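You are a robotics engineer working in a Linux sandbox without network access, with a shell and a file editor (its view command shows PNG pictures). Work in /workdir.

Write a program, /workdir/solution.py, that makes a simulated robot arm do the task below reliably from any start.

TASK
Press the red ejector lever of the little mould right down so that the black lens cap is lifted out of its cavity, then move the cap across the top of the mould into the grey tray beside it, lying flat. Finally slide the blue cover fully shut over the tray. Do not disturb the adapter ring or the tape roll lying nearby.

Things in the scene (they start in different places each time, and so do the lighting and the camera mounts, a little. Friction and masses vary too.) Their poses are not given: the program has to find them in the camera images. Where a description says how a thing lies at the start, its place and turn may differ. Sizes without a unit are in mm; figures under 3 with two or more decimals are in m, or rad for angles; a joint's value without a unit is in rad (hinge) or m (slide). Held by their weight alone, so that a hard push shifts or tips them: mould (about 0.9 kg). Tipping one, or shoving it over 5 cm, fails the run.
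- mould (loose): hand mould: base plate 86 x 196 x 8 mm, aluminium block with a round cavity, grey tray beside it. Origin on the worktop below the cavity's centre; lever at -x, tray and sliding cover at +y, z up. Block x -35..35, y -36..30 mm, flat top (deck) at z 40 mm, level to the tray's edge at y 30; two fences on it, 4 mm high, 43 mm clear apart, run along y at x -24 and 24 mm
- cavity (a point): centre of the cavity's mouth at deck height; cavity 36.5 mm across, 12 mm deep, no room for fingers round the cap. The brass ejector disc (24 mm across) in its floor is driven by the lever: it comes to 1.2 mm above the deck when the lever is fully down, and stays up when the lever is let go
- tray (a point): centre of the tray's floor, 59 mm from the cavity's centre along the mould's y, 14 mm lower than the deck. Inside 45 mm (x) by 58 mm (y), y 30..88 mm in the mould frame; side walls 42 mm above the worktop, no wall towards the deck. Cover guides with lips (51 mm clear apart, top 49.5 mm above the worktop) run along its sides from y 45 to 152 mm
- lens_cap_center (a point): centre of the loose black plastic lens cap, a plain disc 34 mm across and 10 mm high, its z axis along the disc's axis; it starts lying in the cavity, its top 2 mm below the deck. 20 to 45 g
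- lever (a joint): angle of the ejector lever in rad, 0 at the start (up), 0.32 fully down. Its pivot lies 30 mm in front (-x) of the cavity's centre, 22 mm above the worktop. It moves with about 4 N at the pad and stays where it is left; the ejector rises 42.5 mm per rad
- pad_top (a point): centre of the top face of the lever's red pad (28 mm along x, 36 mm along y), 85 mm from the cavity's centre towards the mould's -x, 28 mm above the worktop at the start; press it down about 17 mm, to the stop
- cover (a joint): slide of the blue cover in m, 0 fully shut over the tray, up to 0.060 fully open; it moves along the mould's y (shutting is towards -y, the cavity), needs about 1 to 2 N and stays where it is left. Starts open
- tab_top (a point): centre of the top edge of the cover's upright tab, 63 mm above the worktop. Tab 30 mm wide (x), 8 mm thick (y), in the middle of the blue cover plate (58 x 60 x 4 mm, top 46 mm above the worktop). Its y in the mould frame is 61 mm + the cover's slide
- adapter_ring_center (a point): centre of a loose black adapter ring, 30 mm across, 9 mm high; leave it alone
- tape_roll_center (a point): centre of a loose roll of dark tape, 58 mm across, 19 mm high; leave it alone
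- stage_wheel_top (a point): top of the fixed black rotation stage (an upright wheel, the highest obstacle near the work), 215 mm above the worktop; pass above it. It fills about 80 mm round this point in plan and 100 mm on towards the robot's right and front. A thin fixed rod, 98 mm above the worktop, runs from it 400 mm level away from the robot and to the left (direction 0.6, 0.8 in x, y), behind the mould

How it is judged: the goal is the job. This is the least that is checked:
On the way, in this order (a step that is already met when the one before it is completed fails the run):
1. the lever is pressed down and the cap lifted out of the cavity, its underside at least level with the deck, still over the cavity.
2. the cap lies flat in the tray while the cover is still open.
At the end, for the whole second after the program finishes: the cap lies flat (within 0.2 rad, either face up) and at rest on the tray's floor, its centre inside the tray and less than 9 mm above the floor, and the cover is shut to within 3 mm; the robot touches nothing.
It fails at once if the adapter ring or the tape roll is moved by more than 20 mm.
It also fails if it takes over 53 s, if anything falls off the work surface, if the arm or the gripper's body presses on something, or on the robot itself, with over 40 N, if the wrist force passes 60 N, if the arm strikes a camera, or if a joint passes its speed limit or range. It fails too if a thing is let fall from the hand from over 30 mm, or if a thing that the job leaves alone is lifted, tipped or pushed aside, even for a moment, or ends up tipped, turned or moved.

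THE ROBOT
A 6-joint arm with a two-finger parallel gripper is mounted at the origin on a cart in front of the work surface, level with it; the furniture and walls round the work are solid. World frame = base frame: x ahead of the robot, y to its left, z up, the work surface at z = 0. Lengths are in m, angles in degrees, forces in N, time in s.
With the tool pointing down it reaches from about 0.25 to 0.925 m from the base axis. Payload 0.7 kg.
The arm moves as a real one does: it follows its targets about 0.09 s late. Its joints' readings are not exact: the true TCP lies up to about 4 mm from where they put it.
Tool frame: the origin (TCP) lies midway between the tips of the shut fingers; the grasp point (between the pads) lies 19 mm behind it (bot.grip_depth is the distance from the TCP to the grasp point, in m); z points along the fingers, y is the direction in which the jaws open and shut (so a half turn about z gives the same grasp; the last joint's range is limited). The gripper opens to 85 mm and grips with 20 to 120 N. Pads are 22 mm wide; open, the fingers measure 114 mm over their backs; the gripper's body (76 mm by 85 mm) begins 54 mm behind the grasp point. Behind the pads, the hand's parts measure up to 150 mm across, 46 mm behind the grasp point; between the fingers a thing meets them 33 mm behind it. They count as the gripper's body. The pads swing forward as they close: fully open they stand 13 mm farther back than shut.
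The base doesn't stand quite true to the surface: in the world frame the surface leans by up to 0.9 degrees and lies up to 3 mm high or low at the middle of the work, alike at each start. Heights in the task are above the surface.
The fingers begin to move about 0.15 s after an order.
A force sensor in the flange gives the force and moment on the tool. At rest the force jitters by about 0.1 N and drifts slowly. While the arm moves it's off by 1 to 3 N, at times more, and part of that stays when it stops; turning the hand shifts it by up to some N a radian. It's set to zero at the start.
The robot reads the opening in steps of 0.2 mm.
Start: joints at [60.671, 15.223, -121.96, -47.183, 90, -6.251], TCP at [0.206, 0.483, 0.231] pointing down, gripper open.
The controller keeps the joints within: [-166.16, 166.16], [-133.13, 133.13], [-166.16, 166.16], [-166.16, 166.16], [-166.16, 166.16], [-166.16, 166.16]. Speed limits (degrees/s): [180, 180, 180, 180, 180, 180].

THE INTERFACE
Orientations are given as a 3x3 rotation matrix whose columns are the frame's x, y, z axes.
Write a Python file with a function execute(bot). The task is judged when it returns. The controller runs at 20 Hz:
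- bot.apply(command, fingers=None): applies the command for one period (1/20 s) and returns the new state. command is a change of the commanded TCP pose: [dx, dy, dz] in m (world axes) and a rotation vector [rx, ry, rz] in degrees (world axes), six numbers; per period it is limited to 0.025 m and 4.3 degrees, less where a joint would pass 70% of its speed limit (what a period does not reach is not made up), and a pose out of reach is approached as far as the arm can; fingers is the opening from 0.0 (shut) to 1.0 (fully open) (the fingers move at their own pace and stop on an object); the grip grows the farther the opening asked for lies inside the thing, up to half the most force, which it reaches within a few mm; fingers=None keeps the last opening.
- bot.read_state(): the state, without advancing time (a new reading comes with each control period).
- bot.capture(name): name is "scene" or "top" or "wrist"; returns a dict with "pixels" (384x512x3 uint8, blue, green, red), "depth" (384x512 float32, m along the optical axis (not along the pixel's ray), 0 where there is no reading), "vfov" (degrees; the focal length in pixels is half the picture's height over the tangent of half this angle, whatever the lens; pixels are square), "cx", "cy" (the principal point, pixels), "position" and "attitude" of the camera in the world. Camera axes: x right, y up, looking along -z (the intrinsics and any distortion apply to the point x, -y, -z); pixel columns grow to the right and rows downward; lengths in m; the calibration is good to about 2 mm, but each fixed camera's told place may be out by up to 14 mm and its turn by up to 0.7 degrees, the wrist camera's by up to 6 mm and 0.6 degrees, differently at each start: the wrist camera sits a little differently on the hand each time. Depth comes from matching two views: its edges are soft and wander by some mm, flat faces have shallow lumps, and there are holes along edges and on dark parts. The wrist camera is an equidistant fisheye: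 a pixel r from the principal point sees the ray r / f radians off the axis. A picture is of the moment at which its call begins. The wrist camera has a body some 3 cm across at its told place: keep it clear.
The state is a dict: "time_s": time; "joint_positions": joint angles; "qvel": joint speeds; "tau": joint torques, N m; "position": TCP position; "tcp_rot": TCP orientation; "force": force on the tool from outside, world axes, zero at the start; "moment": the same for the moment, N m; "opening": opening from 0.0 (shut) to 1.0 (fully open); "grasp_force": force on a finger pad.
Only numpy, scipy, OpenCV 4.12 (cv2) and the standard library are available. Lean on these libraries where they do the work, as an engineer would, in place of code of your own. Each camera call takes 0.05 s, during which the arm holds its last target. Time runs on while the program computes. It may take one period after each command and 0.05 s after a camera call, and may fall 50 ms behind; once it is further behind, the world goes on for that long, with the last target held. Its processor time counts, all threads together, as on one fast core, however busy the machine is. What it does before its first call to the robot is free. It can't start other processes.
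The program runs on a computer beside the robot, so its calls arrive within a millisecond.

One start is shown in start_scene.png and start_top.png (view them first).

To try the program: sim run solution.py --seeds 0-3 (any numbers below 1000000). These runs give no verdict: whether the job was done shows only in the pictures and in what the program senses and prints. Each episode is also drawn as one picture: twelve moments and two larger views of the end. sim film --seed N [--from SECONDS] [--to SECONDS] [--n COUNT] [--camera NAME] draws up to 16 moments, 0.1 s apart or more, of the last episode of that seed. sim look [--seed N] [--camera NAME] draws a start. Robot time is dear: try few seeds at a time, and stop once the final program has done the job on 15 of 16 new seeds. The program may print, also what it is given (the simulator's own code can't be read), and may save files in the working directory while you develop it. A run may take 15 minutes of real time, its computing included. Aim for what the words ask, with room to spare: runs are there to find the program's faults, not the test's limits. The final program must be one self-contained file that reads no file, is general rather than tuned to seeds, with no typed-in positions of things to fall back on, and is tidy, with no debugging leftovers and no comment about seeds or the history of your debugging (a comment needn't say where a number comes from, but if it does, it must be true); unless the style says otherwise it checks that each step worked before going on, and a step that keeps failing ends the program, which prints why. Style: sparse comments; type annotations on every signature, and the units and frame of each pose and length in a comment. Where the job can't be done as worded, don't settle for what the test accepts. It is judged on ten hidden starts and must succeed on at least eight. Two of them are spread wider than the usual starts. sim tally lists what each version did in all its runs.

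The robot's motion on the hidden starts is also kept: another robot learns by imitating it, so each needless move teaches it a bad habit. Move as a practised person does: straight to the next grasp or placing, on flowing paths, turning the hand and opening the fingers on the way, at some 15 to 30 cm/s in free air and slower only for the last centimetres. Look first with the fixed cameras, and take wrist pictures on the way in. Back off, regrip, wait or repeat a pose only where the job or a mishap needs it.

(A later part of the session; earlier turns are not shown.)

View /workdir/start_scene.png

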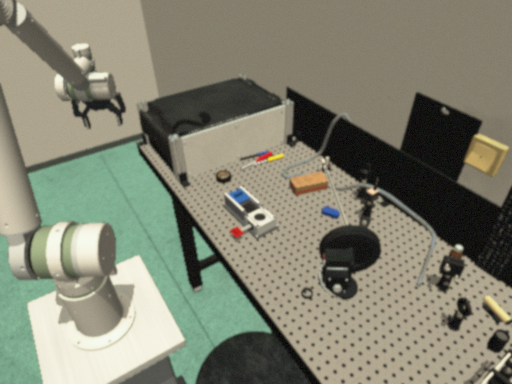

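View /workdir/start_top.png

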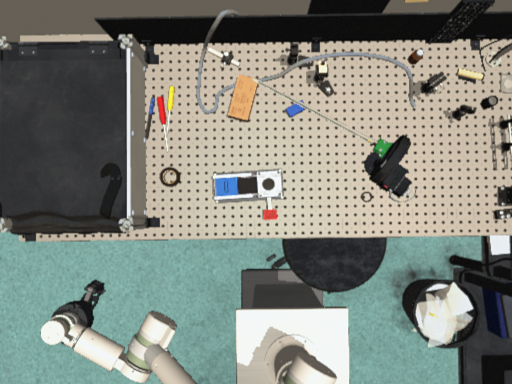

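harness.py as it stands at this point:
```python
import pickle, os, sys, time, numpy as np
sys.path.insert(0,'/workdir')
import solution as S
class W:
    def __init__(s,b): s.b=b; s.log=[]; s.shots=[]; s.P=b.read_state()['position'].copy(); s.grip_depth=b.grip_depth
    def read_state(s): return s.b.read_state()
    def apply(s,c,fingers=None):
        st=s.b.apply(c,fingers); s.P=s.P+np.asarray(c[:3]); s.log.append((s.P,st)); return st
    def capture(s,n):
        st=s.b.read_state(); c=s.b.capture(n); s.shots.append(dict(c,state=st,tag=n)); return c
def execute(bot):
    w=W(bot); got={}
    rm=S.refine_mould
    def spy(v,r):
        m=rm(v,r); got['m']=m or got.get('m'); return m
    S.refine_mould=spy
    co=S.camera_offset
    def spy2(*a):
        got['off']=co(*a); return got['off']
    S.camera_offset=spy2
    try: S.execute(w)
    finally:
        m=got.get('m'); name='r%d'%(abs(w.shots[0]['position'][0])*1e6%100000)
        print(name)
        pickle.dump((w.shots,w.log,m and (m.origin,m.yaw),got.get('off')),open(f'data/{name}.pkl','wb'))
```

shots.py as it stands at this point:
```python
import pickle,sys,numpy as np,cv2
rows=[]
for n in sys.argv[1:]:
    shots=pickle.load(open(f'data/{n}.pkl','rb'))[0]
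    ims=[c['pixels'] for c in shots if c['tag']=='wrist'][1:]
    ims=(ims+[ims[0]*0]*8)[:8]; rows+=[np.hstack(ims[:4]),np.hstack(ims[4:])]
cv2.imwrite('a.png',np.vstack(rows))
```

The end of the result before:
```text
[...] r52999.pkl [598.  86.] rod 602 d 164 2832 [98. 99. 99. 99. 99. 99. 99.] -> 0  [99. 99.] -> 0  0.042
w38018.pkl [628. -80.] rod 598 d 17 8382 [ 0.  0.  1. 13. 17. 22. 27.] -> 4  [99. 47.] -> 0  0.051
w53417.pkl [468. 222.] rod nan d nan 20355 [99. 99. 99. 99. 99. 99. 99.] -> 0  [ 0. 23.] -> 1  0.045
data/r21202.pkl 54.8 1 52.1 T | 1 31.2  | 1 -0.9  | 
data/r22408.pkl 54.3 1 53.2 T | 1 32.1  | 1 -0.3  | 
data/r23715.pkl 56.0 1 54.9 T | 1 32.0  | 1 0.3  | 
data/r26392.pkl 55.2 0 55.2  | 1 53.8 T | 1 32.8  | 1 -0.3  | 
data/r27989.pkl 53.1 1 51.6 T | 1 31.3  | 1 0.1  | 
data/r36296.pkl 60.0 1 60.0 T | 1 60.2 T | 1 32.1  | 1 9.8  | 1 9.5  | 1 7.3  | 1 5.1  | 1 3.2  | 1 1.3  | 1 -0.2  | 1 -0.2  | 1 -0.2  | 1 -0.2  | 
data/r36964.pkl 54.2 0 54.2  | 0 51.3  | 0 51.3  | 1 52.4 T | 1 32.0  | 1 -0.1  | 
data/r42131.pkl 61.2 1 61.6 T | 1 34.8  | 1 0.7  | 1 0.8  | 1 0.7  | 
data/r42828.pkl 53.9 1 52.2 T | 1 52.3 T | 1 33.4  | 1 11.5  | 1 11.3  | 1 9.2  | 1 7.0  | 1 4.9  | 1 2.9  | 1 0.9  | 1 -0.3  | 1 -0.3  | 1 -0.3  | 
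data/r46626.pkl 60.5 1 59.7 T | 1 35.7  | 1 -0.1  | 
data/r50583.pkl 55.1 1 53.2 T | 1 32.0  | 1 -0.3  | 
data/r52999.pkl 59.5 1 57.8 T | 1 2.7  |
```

```bash
cd /workdir; sim run harness.py --seeds 208 | tee o.txt; sim run harness.py --seeds 215 | tee o2.txt; a=$(grep -o 'r[0-9]\{3,\}' o.txt); b=$(grep -o 'r[0-9]\{3,\}' o2.txt); cat > shots.py <<'E'
import pickle,sys,numpy as np,cv2
rows=[]
for n in sys.argv[1:]:
    shots=pickle.load(open(f'data/{n}.pkl','rb'))[0]
    ims=[cv2.resize(c['pixels'],None,fx=.78,fy=.78) for c in shots if c['tag']=='wrist'][1:]
    ims=(ims+[ims[0]*0]*8)[:5]; rows+=[np.hstack(ims)]
cv2.imwrite('a.png',np.vstack(rows))
E
python3 shots.py $a $b; cat > show2.py <<'E'
import pickle,sys,numpy as np,solution as S
from scipy.spatial.transform import Rotation as R
np.set_printoptions(precision=1,suppress=True,linewidth=200,floatmode='fixed')
shots,log,m,off=pickle.load(open(f'data/{sys.argv[1]}.pkl','rb')); M=S.Mould(*m)
v=S.View(shots[0],False); r=S.find_mould(v); O=S.find_obstacles(v,r)
t0,t1=map(float,sys.argv[2:4]); pp=None
for i,(P,s) in enumerate(log):
    v=0 if pp is None else np.linalg.norm(s['position']-pp['position'])/(s['time_s']-pp['time_s']); pp=s
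    if t0<=s['time_s']<=t1 and i%int(sys.argv[4])==0:
        p=M.local(s['position']); c=S.clearance(O,S.OPEN_HAND if s['opening']>.3 else S.SHUT_HAND,p,R.from_matrix(M.axes.T@s['tcp_rot']))
        print('%.2f'%s['time_s'],M.local(P)*1000,p*1000,'v%.0f'%(v*1000),s['force']@M.axes,'open %.0f'%(s['opening']*85),'clear %.0f'%(c*1e3))
E
python3 show2.py $a 3.5 10 1; echo; python3 show2.py $b 4 10 1
```

View /workdir/a.png

```text
seed 208: ran (10.0 s)
  peaks (forces smoothed over 0.04 s; joint_speed as a share of its limit): {'wrist_N': 9.55, 'joint_speed': 0.28}
  printed:
    Stopped: the cover is not seen to shut (-1.0 mm left).
    r53417
seed 208 drawn, picture: /workdir/pics/film_50_208.png
1 run
seed 215: ran (11.25 s)
  peaks (forces smoothed over 0.04 s; joint_speed as a share of its limit): {'wrist_N': 8.35, 'joint_speed': 0.39}
  printed:
    Done: the cap lies flat in the tray and the cover is shut (seen -0.1 mm).
    r38018
seed 215 drawn, picture: /workdir/pics/film_51_215.png
1 run
3.50 [-90.0   1.0  14.0] [-90.2   1.1  11.7] v1 [-1.3  2.9 12.0] open -0 clear 102
3.55 [-90.0   1.0  18.4] [-90.3   1.0  12.0] v8 [2.0 2.9 7.1] open -0 clear 102
3.60 [-90.0   1.0  24.5] [-91.4   0.5  13.3] v34 [-1.5  1.3 -0.9] open 0 clear 102
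3.65 [-90.0   1.0  32.3] [-91.9   0.3  16.9] v73 [-1.2  0.9 -0.5] open 0 clear 102
3.70 [-90.0   1.0  40.0] [-91.6   0.5  23.1] v125 [-2.0  1.0  0.2] open 0 clear 103
3.80 [-88.8   0.0  45.1] [-89.7   1.1  37.1] v141 [-1.4  2.0  0.7] open 0 clear 103
3.85 [-85.4  -2.5  50.4] [-89.8   0.5  40.6] v72 [-1.2  1.6 -0.2] open 0 clear 103
3.90 [-80.1  -6.2  55.6] [-90.2  -1.7  44.0] v81 [-2.5  2.7 -1.4] open 0 clear 105
3.95 [-73.2 -10.8  60.3] [-87.8  -4.9  48.3] v117 [-2.2  1.2 -0.3] open 0 clear 109
4.00 [-65.6 -15.5  64.1] [-82.3  -8.6  53.3] v166 [-2.5  1.9  1.2] open 0 clear 115
4.05 [-57.5 -20.1  67.1] [-75.0 -12.9  58.0] v194 [-2.4  1.7  1.8] open 0 clear 1000
4.10 [-49.1 -24.6  69.2] [-66.9 -17.5  61.9] v201 [-2.8  2.2  2.6] open 0 clear 1000
4.15 [-40.4 -28.8  70.4] [-58.5 -22.1  64.8] v200 [-1.4  2.3  0.7] open 0 clear 1000
4.20 [-31.4 -32.7  70.5] [-49.9 -26.5  66.7] v198 [-0.8  0.2  0.4] open 0 clear 1000
4.25 [-22.4 -36.0  69.1] [-41.0 -30.6  67.6] v197 [-1.4  1.0 -0.2] open 0 clear 1000
4.30 [-13.9 -38.5  66.0] [-31.5 -34.2  68.6] v204 [-1.2  0.8 -0.0] open 0 clear 1000
4.35 [ -7.3 -39.8  61.4] [-21.9 -37.1  68.4] v201 [-3.1  1.7 -0.0] open 0 clear 1000
4.40 [ -3.1 -40.1  56.3] [-13.6 -39.1  65.8] v178 [-1.1  1.3 -0.6] open 0 clear 1000
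4.45 [ -1.0 -39.9  51.5] [ -8.1 -40.4  61.1] v148 [0.7 1.6 0.7] open 0 clear 1000
4.50 [ -0.2 -39.5  47.8] [ -5.3 -40.9  55.3] v128 [-0.6  1.9  0.6] open 0 clear 1000
4.55 [ -0.0 -39.2  45.5] [ -3.6 -40.7  50.4] v104 [-1.4  1.1  0.3] open 0 clear 1000
4.60 [ -0.0 -39.0  44.5] [ -2.8 -40.5  46.7] v77 [-2.2  0.4  0.3] open 0 clear 1000
4.65 [ -0.0 -38.0  44.5] [ -2.3 -40.4  44.4] v46 [-1.4  0.6 -0.1] open 0 clear 1000
4.70 [ -0.0 -35.4  44.5] [ -1.7 -40.3  43.7] v19 [-1.7  0.6  0.8] open 0 clear 1000
4.75 [  0.0 -31.2  44.5] [ -0.8 -39.4  44.0] v27 [-1.8  0.3  0.9] open 0 clear 1000
4.80 [  0.0 -25.4  44.5] [  0.4 -36.5  44.7] v65 [-0.7 -0.1 -0.9] open 0 clear 1000
4.85 [  0.0 -18.1  44.5] [  1.2 -31.5  45.4] v101 [-1.2  0.0  0.1] open 0 clear 1000
4.90 [ -0.0 -10.5  44.5] [  1.4 -24.9  45.7] v133 [-1.6 -0.9  1.4] open 0 clear 1000
4.95 [ 0.0 -2.8 44.5] [  1.3 -17.1  45.8] v157 [-2.4  1.4  0.1] open 0 clear 1000
5.00 [-0.0  4.9 44.5] [ 1.1 -8.8 45.8] v166 [-2.0  2.1  0.6] open 0 clear 1000
5.05 [-0.0 12.6 44.5] [ 0.9 -0.5 45.7] v166 [-1.9  0.6  0.3] open 0 clear 1000
5.10 [-0.0 20.3 44.5] [ 0.6  7.7 45.6] v163 [-2.6  0.3  0.2] open 0 clear 1000
5.15 [-0.0 28.0 44.5] [ 0.5 15.7 45.4] v160 [-0.7  0.4  0.2] open 0 clear 108
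5.20 [-0.0 34.3 45.9] [ 0.3 23.5 45.3] v156 [-0.5  2.3  0.6] open 0 clear 100
5.25 [-0.0 39.7 49.4] [-0.0 30.6 45.6] v143 [-1.6  1.8  1.5] open 0 clear 93
5.30 [-0.0 44.5 53.8] [-0.9 36.6 45.6] v120 [-2.3  0.5 -1.3] open 0 clear 87
5.35 [-0.0 49.1 58.4] [-1.7 41.5 47.4] v107 [-1.3  0.7 -1.3] open 6 clear 82
5.40 [-0.0 53.6 63.1] [-1.9 46.2 51.2] v121 [ 0.2 -0.2 -0.2] open 13 clear 78
5.45 [-0.0 58.3 67.6] [-1.6 50.8 55.9] v132 [-1.6  0.7  0.2] open 21 clear 73
5.50 [-0.0 63.3 71.7] [-1.4 55.4 60.8] v134 [-2.2  0.4 -0.2] open 28 clear 58
5.55 [ 0.0 68.7 75.3] [-1.2 60.2 65.4] v133 [-2.7  0.2  1.5] open 36 clear 54
5.60 [-0.0 74.7 77.8] [-1.0 65.4 69.6] v132 [-2.0  0.7  2.4] open 43 clear 49
5.65 [-0.0 81.0 78.3] [-0.8 71.0 73.0] v132 [-1.7  1.1 -0.0] open 51 clear 43
5.70 [-0.0 86.1 76.0] [-0.5 77.2 75.4] v132 [-1.7  1.3  0.7] open 58 clear 37
5.75 [-0.0 89.8 71.1] [ 0.1 83.2 76.8] v125 [-1.5  2.1  0.2] open 65 clear 31
5.80 [-0.0 91.6 64.9] [ 0.4 88.2 75.9] v100 [-1.7  0.7  1.3] open 72 clear 26
5.85 [-0.0 92.3 58.4] [ 0.5 91.4 71.8] v105 [-1.4  2.6  2.5] open 79 clear 23
5.90 [-0.0 92.3 52.0] [ 0.3 92.9 65.5] v131 [-1.8  0.9  1.8] open 84 clear 21
5.95 [-0.0 92.1 46.5] [ 0.2 93.3 58.4] v142 [-1.0 -0.2  0.8] open 85 clear 21
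6.00 [-0.0 91.9 42.5] [ 0.2 93.4 51.8] v131 [-1.7 -0.5 -0.2] open 85 clear 21
6.05 [-0.0 91.7 40.0] [ 0.3 93.4 46.5] v107 [-1.4 -0.1  0.5] open 85 clear 21
6.10 [-0.0 91.7 39.0] [ 0.4 93.4 42.6] v78 [-1.6  2.3 -0.1] open 85 clear 21
6.20 [-0.0 90.6 39.0] [ 0.6 93.5 39.6] v30 [-0.7  1.0  1.3] open 85 clear 21
6.25 [-0.0 88.1 39.0] [ 0.9 93.7 39.9] v9 [-0.9  0.9  1.2] open 85 clear 21
6.30 [-0.0 85.3 39.0] [ 0.6 93.0 39.8] v16 [-0.4  1.3  1.3] open 85 clear 21
6.35 [-0.0 82.5 39.0] [-0.1 90.6 39.3] v51 [-0.9  1.9  0.4] open 85 clear 24
6.40 [-0.0 79.7 39.0] [-0.6 87.3 38.6] v67 [-1.0  2.1  1.6] open 85 clear 27
6.45 [-0.0 76.9 39.0] [-0.9 83.9 37.9] v71 [-0.4  2.2  0.9] open 85 clear 30
6.50 [-0.0 74.1 39.0] [-1.0 80.4 37.4] v70 [-1.7  2.3 -0.3] open 85 clear 34
6.55 [-0.0 71.3 39.0] [-0.9 77.2 37.4] v64 [-3.3  3.5 -0.3] open 85 clear 37
6.60 [-0.0 68.5 39.0] [-0.9 74.0 37.5] v63 [-2.0  3.9 -1.2] open 85 clear 40
6.65 [-0.0 65.7 39.0] [-0.7 71.0 37.8] v61 [-2.5  3.4 -0.3] open 85 clear 43
6.70 [ 0.0 62.9 39.0] [-0.5 68.0 38.2] v60 [-2.5  2.9 -0.5] open 85 clear 46
6.75 [-0.0 60.1 39.0] [-0.3 65.1 38.5] v59 [-2.0  2.8 -0.8] open 85 clear 49
6.80 [ 0.0 57.3 39.0] [-0.1 62.2 38.8] v58 [-2.0  3.0 -1.3] open 85 clear 52
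6.85 [-0.0 54.5 39.0] [-0.0 59.4 39.0] v57 [-2.0  4.2 -1.0] open 85 clear 55
6.90 [-0.0 51.7 39.0] [ 0.0 56.5 39.2] v57 [-2.5  3.5 -0.4] open 85 clear 58
7.00 [-0.0 48.9 39.0] [ 0.1 51.9 39.3] v46 [-1.3  2.9 -0.6] open 85 clear 62
7.05 [-0.0 46.2 39.0] [ 0.2 50.4 39.4] v31 [-1.9  3.2 -0.6] open 85 clear 64
7.10 [ 0.0 43.5 39.0] [ 0.2 48.2 39.5] v43 [-1.7  3.6 -0.5] open 85 clear 66
7.15 [ 0.0 40.8 39.0] [ 0.2 45.6 39.5] v52 [-1.3  3.0 -0.5] open 85 clear 68
7.20 [ 0.0 38.0 39.0] [ 0.2 42.8 39.5] v55 [-1.7  2.7 -1.0] open 85 clear 71
7.25 [ 0.0 35.3 39.0] [ 0.2 40.0 39.5] v56 [-0.9  2.6 -1.7] open 85 clear 74
7.30 [-0.0 32.6 39.0] [ 0.2 37.2 39.5] v56 [-1.4  2.6 -0.8] open 85 clear 76
7.35 [-0.0 29.8 39.0] [ 0.1 34.5 39.5] v55 [-1.5  3.6 -0.7] open 85 clear 79
7.40 [ 0.0 27.1 39.0] [ 0.1 31.7 39.5] v55 [-2.4  2.9  0.2] open 85 clear 82
7.45 [-0.0 24.4 39.0] [ 0.1 29.0 39.5] v55 [-2.5  2.3 -0.4] open 85 clear 84
7.50 [ 0.0 22.0 39.0] [ 0.1 26.3 39.5] v54 [-3.1  2.0  0.3] open 85 clear 87
7.55 [ 0.0 21.0 39.0] [ 0.1 23.7 39.5] v51 [-2.9  2.2  0.0] open 85 clear 89
7.60 [ 0.0 21.0 39.0] [ 0.1 21.9 39.4] v36 [-2.9  5.8 -0.9] open 85 clear 91
7.65 [ 0.0 21.0 39.0] [ 0.2 21.1 39.5] v16 [-2.5  4.6 -0.8] open 85 clear 92
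7.75 [ 0.0 21.0 39.0] [ 0.3 21.0 39.6] v2 [-1.6  2.7 -0.2] open 85 clear 92
7.80 [ 0.0 21.0 39.0] [ 0.3 21.0 39.6] v0 [-1.4  2.6 -0.2] open 85 clear 92
7.85 [ 0.0 21.0 39.0] [ 0.3 21.0 39.6] v0 [-1.7  2.8 -0.1] open 85 clear 92
7.90 [ 0.0 21.0 39.0] [ 0.3 21.0 39.6] v0 [-1.2  2.7 -0.4] open 85 clear 92
8.00 [ 0.0 21.0 39.0] [ 0.3 21.0 39.6] v0 [-1.6  2.7 -0.5] open 85 clear 92
8.05 [ 0.0 21.0 39.0] [ 0.3 21.0 39.6] v0 [-1.5  3.0  0.2] open 85 clear 92
8.10 [ 0.0 21.0 39.0] [ 0.3 21.0 39.6] v0 [-1.4  2.6 -0.1] open 85 clear 92
8.15 [ 0.0 21.0 39.0] [ 0.3 21.0 39.6] v0 [-1.7  2.7 -0.0] open 85 clear 92
8.25 [-0.0 22.0 39.3] [ 0.3 21.0 39.6] v0 [-1.4  2.7 -0.1] open 85 clear 92
8.30 [ 0.0 23.5 41.3] [ 0.4 21.0 39.7] v1 [-1.3  2.9 -0.7] open 85 clear 92
8.35 [ 0.0 24.8 45.3] [ 0.4 21.0 40.5] v18 [-1.2  0.7 -0.4] open 85 clear 92
8.40 [ 0.0 25.8 50.9] [-0.6 21.2 42.3] v41 [-1.2  1.5 -1.2] open 85 clear 92
8.45 [ 0.0 26.4 58.2] [-1.6 21.9 46.0] v78 [-0.7  1.3 -2.3] open 85 clear 91
8.50 [ 0.0 26.8 65.5] [-1.8 22.9 52.0] v122 [-1.4  0.5 -1.6] open 85 clear 90
8.55 [ 0.0 26.9 71.2] [-1.5 23.7 59.3] v148 [-2.0  1.2  0.7] open 85 clear 89
8.60 [-0.0 27.0 75.4] [-1.0 24.3 66.7] v148 [-1.0  0.3  0.5] open 85 clear 89
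8.65 [ 0.0 27.0 78.0] [-0.5 24.7 72.7] v122 [-2.5  1.7  0.3] open 85 clear 88
8.70 [ 0.0 27.0 79.0] [-0.2 25.0 77.0] v86 [-1.3  0.8  0.7] open 85 clear 88

4.00 [-90.0   1.9  18.6] [-89.1   1.7  23.3] v37 [ 0.5 -3.0  6.0] open 0 clear 44
4.05 [-90.0   1.9  16.8] [-89.1   1.8  21.5] v35 [ 1.8 -2.7  5.0] open 0 clear 45
4.10 [-90.0   1.9  16.4] [-89.1   1.8  19.9] v33 [ 4.2 -2.7  5.6] open 0 clear 45
4.15 [-90.0   1.9  15.9] [-89.2   1.9  18.6] v26 [ 5.0 -2.7  4.7] open -0 clear 45
4.20 [-90.0   1.9  15.5] [-89.4   2.1  17.6] v19 [ 5.0 -2.6  4.4] open -0 clear 45
4.25 [-90.0   1.9  15.0] [-89.5   2.2  17.0] v13 [ 5.2 -2.3  5.4] open -0 clear 45
4.30 [-90.0   1.9  14.6] [-89.6   2.3  16.5] v11 [ 5.2 -1.6  5.2] open -0 clear 45
4.35 [-90.0   1.9  14.1] [-89.7   2.4  15.9] v11 [ 6.2 -2.1  5.2] open -0 clear 45
4.40 [-90.0   1.9  13.7] [-89.8   2.5  15.4] v12 [ 5.7 -2.0  5.5] open -0 clear 45
4.45 [-90.0   1.9  13.2] [-89.9   2.5  14.8] v12 [ 5.9 -2.0  4.7] open -0 clear 45
4.50 [-90.0   1.9  12.8] [-90.0   2.6  14.2] v12 [ 5.4 -0.8  5.1] open -0 clear 45
4.55 [-90.0   1.9  12.3] [-90.1   2.7  13.6] v12 [ 5.4 -1.3  5.1] open -0 clear 45
4.60 [-90.0   1.9  11.9] [-90.2   2.7  13.0] v12 [ 4.8 -2.4  5.3] open -0 clear 44
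4.65 [-90.0   1.9  11.4] [-90.3   2.7  12.5] v11 [ 5.3 -2.3  5.7] open -0 clear 44
4.70 [-90.0   1.9  11.0] [-90.3   2.7  12.1] v8 [ 4.6 -2.2  8.9] open -0 clear 43
4.75 [-90.0   1.9  12.0] [-90.3   2.7  11.8] v6 [ 3.6 -1.7  8.9] open -0 clear 43
4.80 [-90.0   1.9  14.7] [-90.3   2.7  11.8] v0 [ 3.5 -1.6 10.1] open -0 clear 43
4.85 [-90.0   1.9  19.0] [-90.4   2.8  11.9] v3 [ 5.8 -2.4  7.2] open -0 clear 43
4.90 [-90.0   1.9  24.9] [-91.4   3.1  12.8] v28 [ 3.4 -1.9 -0.4] open -0 clear 44
4.95 [-90.0   1.9  32.4] [-92.0   3.4  16.1] v67 [ 2.4 -2.7 -1.0] open 0 clear 46
5.00 [-90.0   1.9  40.0] [-91.6   3.0  22.6] v130 [ 1.9 -1.6  0.1] open 0 clear 46
5.10 [-89.3   1.4  43.9] [-89.8   1.9  36.9] v145 [ 2.5 -2.7  0.6] open 0 clear 45
5.15 [-87.2  -0.2  48.1] [-89.4   1.6  40.6] v76 [ 2.9 -3.0 -0.1] open 0 clear 46
5.20 [-83.9  -2.6  52.1] [-88.9   1.2  44.0] v68 [ 2.0 -3.1  0.3] open 0 clear 46
5.25 [-79.6  -5.6  56.1] [-87.9   0.1  47.4] v75 [ 1.9 -2.5  0.4] open 0 clear 47
5.30 [-74.3  -9.1  59.9] [-85.6  -1.7  50.7] v87 [ 0.9 -2.1 -0.9] open 0 clear 46
5.35 [-68.5 -12.6  63.1] [-81.1  -4.8  54.6] v135 [ 1.6 -2.2 -0.8] open 0 clear 46
5.40 [-62.4 -16.2  65.9] [-75.3  -8.6  59.2] v165 [ 2.2 -1.7 -0.7] open 0 clear 45
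5.45 [-56.1 -19.6  68.1] [-68.7 -12.6  64.4] v186 [ 2.8 -2.2 -1.4] open 0 clear 45
5.50 [-49.6 -23.0  69.9] [-62.3 -17.0  68.4] v175 [ 0.9 -0.6  1.2] open 0 clear 45
5.55 [-42.9 -26.2  71.1] [-56.3 -21.8  71.0] v161 [ 2.7 -0.3  0.3] open 0 clear 44
5.60 [-36.0 -29.2  71.7] [-50.4 -26.4  72.7] v154 [ 3.8 -2.8  1.0] open 0 clear 40
5.65 [-29.0 -32.0  71.6] [-44.0 -30.2  73.7] v151 [ 1.1 -1.9  1.5] open 0 clear 37
5.70 [-22.0 -34.5  70.6] [-37.3 -33.6  74.0] v150 [ 2.1 -3.6  3.0] open 0 clear 33
5.75 [-15.2 -36.7  68.6] [-30.4 -36.5  73.6] v150 [ 0.5 -5.4  3.0] open 0 clear 29
5.80 [ -9.5 -38.3  65.9] [-23.5 -39.1  72.3] v149 [ 1.1 -6.3  0.6] open 0 clear 24
5.85 [ -5.0 -39.6  62.6] [-17.1 -41.1  70.1] v141 [ 2.6 -3.7  1.9] open 0 clear 20
5.90 [ -1.6 -40.5  59.2] [-11.8 -42.6  67.1] v127 [ 4.4 -3.0  1.5] open 0 clear 18
5.95 [  0.7 -41.2  56.0] [ -7.6 -43.7  63.6] v111 [ 2.1 -7.2  1.4] open 0 clear 16
6.00 [  2.2 -41.8  53.3] [ -4.6 -44.4  59.9] v96 [ 3.0 -4.0  1.2] open 0 clear 15
6.05 [  3.1 -42.2  51.2] [ -2.5 -44.8  56.4] v81 [ 2.2 -4.2  1.9] open 0 clear 15
6.10 [  3.6 -42.5  49.9] [ -1.3 -45.2  53.5] v65 [ 0.7 -3.9  1.1] open 0 clear 16
6.15 [  3.8 -42.6  49.3] [ -0.5 -45.4  51.2] v47 [ 0.8 -3.9  2.1] open 0 clear 17
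6.20 [  3.8 -41.6  49.3] [ -0.1 -45.5  49.9] v29 [ 1.8 -4.9  1.3] open 0 clear 18
6.25 [  3.8 -39.0  49.3] [  0.4 -45.1  49.6] v15 [ 2.6 -5.3  0.4] open 0 clear 18
6.30 [  3.8 -34.8  49.3] [  1.5 -43.6  50.2] v37 [ 2.0 -5.5  1.2] open 0 clear 18
6.35 [  3.8 -29.0  49.3] [  3.2 -40.9  51.1] v67 [ 3.2 -6.3  1.4] open 0 clear 19
6.40 [  3.8 -21.8  49.3] [  4.5 -36.2  51.5] v98 [ 1.0 -7.4  1.0] open 0 clear 21
6.45 [  3.8 -14.1  49.3] [  4.7 -29.3  50.9] v138 [ 2.4 -4.0  2.1] open 0 clear 27
6.50 [ 3.8 -6.4 49.3] [  4.5 -21.1  49.9] v166 [ 3.5 -4.3  3.3] open 0 clear 33
6.55 [ 3.8  1.3 49.3] [  4.2 -12.4  48.8] v176 [ 2.9 -3.7  2.6] open 0 clear 40
6.60 [ 3.8  9.0 49.3] [ 3.9 -3.8 47.7] v174 [ 1.9 -6.3  2.4] open 0 clear 47
6.65 [ 3.8 16.7 49.3] [ 3.7  4.5 47.2] v166 [ 2.4 -5.7  1.1] open 0 clear 53
6.70 [ 3.8 24.4 49.3] [ 3.7 12.5 47.4] v160 [ 2.1 -4.4  0.6] open 0 clear 59
6.75 [ 3.7 29.9 50.2] [ 3.8 20.3 47.8] v156 [ 2.4 -3.9  2.2] open 0 clear 65
6.80 [ 3.5 35.9 52.8] [ 3.9 27.4 48.4] v143 [ 1.0 -4.1  0.8] open 0 clear 70
6.85 [ 3.1 42.4 56.5] [ 4.0 33.4 50.6] v128 [ 1.0 -4.5  1.5] open 0 clear 73
6.90 [ 2.7 49.7 60.6] [ 3.4 39.4 53.2] v130 [ 2.3 -6.0  0.2] open 0 clear 76
6.95 [ 2.3 57.9 64.9] [ 3.0 45.9 57.0] v151 [ 2.9 -6.3  0.1] open 0 clear 78
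7.00 [ 1.8 67.2 69.0] [ 2.7 53.1 61.5] v171 [ 1.5 -5.7  1.5] open 0 clear 81
7.05 [ 1.4 77.3 72.7] [ 2.4 61.4 66.0] v189 [ 1.8 -4.1  2.4] open 0 clear 85
7.10 [ 1.1 87.8 75.7] [ 2.0 70.7 70.3] v205 [ 2.1 -3.9  0.4] open 0 clear 91
7.15 [ 0.8 98.4 77.9] [ 1.8 80.7 74.1] v215 [ 0.6 -3.2 -0.0] open 0 clear 97
7.20 [  0.5 108.6  79.3] [ 1.6 91.2 77.2] v217 [ 0.9 -3.6  1.9] open 0 clear 103
7.25 [  0.4 118.0  79.8] [  0.6 101.8  79.0] v217 [-0.6 -1.0  1.7] open 0 clear 111
7.30 [  0.2 126.5  79.4] [ -1.3 112.2  79.3] v212 [ 1.3 -3.1 -0.0] open 0 clear 120
7.35 [  0.1 134.0  78.2] [ -2.3 121.6  79.1] v189 [ 1.6 -3.4 -1.7] open 0 clear 123
7.40 [  0.1 140.3  76.1] [ -2.5 129.9  78.6] v165 [ 3.5 -3.3 -1.4] open 0 clear 124
7.45 [  0.0 145.2  72.9] [ -2.5 136.9  77.4] v144 [ 1.1 -2.6 -0.6] open 0 clear 125
7.50 [  0.0 148.3  69.0] [ -2.4 142.8  75.1] v125 [ 2.6 -2.2 -0.3] open 0 clear 124
7.55 [  0.0 149.8  64.2] [ -2.4 147.1  72.0] v107 [ 1.8 -1.5  0.6] open 0 clear 122
7.60 [  0.0 150.2  60.0] [ -2.2 149.8  69.0] v79 [ 1.2 -1.1  0.4] open 0 clear 119
7.65 [  0.0 150.1  56.6] [ -1.5 151.2  66.4] v61 [ 3.2 -1.0 -0.5] open 0 clear 116
7.70 [  0.0 149.9  54.2] [ -1.1 152.3  63.3] v67 [ 1.7 -1.6 -0.4] open 0 clear 113
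7.75 [  0.0 149.8  52.7] [ -0.9 153.1  60.3] v62 [ 1.4 -1.5 -0.3] open 0 clear 111
7.80 [ -0.0 149.7  52.0] [ -0.8 153.7  58.0] v47 [ 2.2 -1.1  0.5] open 0 clear 109
7.90 [ -0.0 148.7  52.0] [ -0.4 154.1  55.8] v23 [ 1.7 -0.6  0.8] open 0 clear 107
7.95 [ -0.0 146.3  52.0] [ -0.2 153.4  55.2] v19 [ 1.6 -1.0  0.6] open 0 clear 106
8.00 [ -0.0 143.6  52.0] [ -0.0 151.5  54.7] v39 [ 1.9 -1.6 -0.3] open 0 clear 105
8.05 [ -0.0 140.9  52.0] [  0.0 148.6  54.2] v59 [ 1.9 -2.3 -0.2] open 0 clear 102
8.10 [ -0.0 138.2  52.0] [  0.1 145.2  53.8] v68 [ 2.6 -1.6 -0.0] open 0 clear 100
8.15 [ -0.0 135.5  52.0] [  0.1 141.7  53.4] v69 [ 2.3 -1.9  0.5] open 0 clear 97
8.20 [ -0.0 132.8  52.0] [  0.1 138.4  53.2] v67 [ 2.9 -1.5 -1.0] open 0 clear 94
8.25 [ -0.0 130.1  52.0] [  0.1 135.5  53.0] v59 [ 2.0 -0.7  0.4] open -0 clear 92
8.30 [ -0.0 127.4  52.0] [  0.1 132.5  52.9] v59 [ 1.5 -0.5  1.8] open -0 clear 90
8.35 [ -0.0 124.7  52.0] [  0.1 129.7  52.8] v58 [1.5 0.1 1.3] open -0 clear 88
8.40 [ -0.0 121.9  52.0] [  0.1 126.8  52.7] v57 [ 1.4 -0.5  0.7] open -0 clear 86
8.45 [ -0.0 119.2  52.0] [  0.1 124.0  52.6] v56 [ 1.9 -0.5  1.5] open -0 clear 84
8.50 [ -0.0 116.5  52.0] [  0.1 121.3  52.5] v55 [2.1 0.5 0.7] open -0 clear 82
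8.55 [ -0.0 113.8  52.0] [  0.1 118.5  52.5] v55 [1.4 0.3 1.6] open -0 clear 80
8.60 [ -0.0 111.1  52.0] [  0.0 115.8  52.4] v55 [1.2 0.2 1.9] open -0 clear 78
8.65 [ -0.0 108.4  52.0] [  0.0 113.1  52.4] v54 [ 1.9 -0.9  1.8] open -0 clear 76
8.75 [ -0.0 105.6  52.0] [ -0.0 108.6  52.4] v44 [1.7 0.0 0.0] open -0 clear 72
8.80 [  0.0 102.9  52.0] [ -0.0 107.1  52.3] v30 [ 0.9  1.1 -0.4] open -0 clear 71
8.85 [ -0.0 100.1  52.0] [ -0.0 105.0  52.3] v43 [0.5 0.5 0.2] open -0 clear 70
8.90 [-0.0 97.4 52.0] [ -0.0 102.4  52.3] v52 [0.4 1.3 0.5] open -0 clear 68
8.95 [-0.0 94.6 52.0] [-0.0 99.6 52.3] v56 [ 0.5  0.7 -0.2] open -0 clear 66
9.00 [ 0.0 91.9 52.0] [-0.1 96.8 52.2] v56 [ 1.1  0.7 -0.5] open -0 clear 64
9.05 [-0.0 89.2 52.0] [-0.0 94.0 52.2] v56 [ 1.8 -1.0 -0.8] open -0 clear 62
9.10 [ 0.0 86.4 52.0] [-0.0 91.2 52.2] v56 [ 2.4 -0.1 -0.9] open -0 clear 60
9.15 [ 0.0 83.7 52.0] [ 0.0 88.4 52.3] v56 [ 2.5 -0.3 -0.6] open -0 clear 58
9.20 [ 0.0 80.9 52.0] [ 0.1 85.6 52.3] v55 [ 1.4  0.5 -0.6] open -0 clear 56
9.25 [ 0.0 78.5 52.0] [ 0.1 82.9 52.4] v55 [ 2.4 -0.6 -0.6] open -0 clear 54
9.30 [ 0.0 77.5 52.0] [ 0.2 80.3 52.4] v52 [ 1.9  0.1 -0.9] open -0 clear 52
9.35 [ 0.0 77.5 52.0] [ 0.2 78.3 52.5] v39 [ 2.6 -0.3 -0.6] open -0 clear 51
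9.40 [ 0.0 77.5 52.0] [ 0.2 77.6 52.5] v14 [ 2.4 -0.6 -0.9] open -0 clear 50
9.50 [ 0.0 78.5 52.3] [ 0.3 77.5 52.5] v1 [ 1.4 -0.1 -0.9] open -0 clear 50
9.55 [ 0.0 80.1 54.3] [ 0.2 77.5 52.4] v1 [ 2.0  0.2 -0.6] open -0 clear 50
9.60 [-0.0 81.3 58.3] [-0.0 77.6 52.3] v5 [ 3.1 -0.8  0.0] open -0 clear 50
9.65 [ 0.0 82.3 63.9] [-0.8 77.8 53.2] v23 [ 2.8 -2.3 -1.1] open -0 clear 51
9.70 [ 0.0 82.9 71.2] [-1.1 78.5 56.8] v74 [ 1.9 -2.0 -0.9] open 0 clear 53
9.75 [ 0.0 83.3 78.5] [-1.1 79.5 63.1] v128 [ 2.2 -2.4 -0.7] open 0 clear 57
9.80 [ 0.0 83.4 84.2] [-1.0 80.4 70.9] v156 [ 3.8 -1.3 -0.7] open 0 clear 63
9.85 [ 0.0 83.5 88.4] [-1.0 81.1 78.2] v148 [ 2.7 -1.3  0.1] open 0 clear 68
9.90 [ 0.0 83.5 91.0] [-0.9 81.5 84.3] v123 [3.3 0.1 0.9] open 0 clear 73
9.95 [ 0.0 83.5 92.0] [-0.5 81.8 88.9] v93 [ 2.0 -2.2  0.4] open 0 clear 76
```

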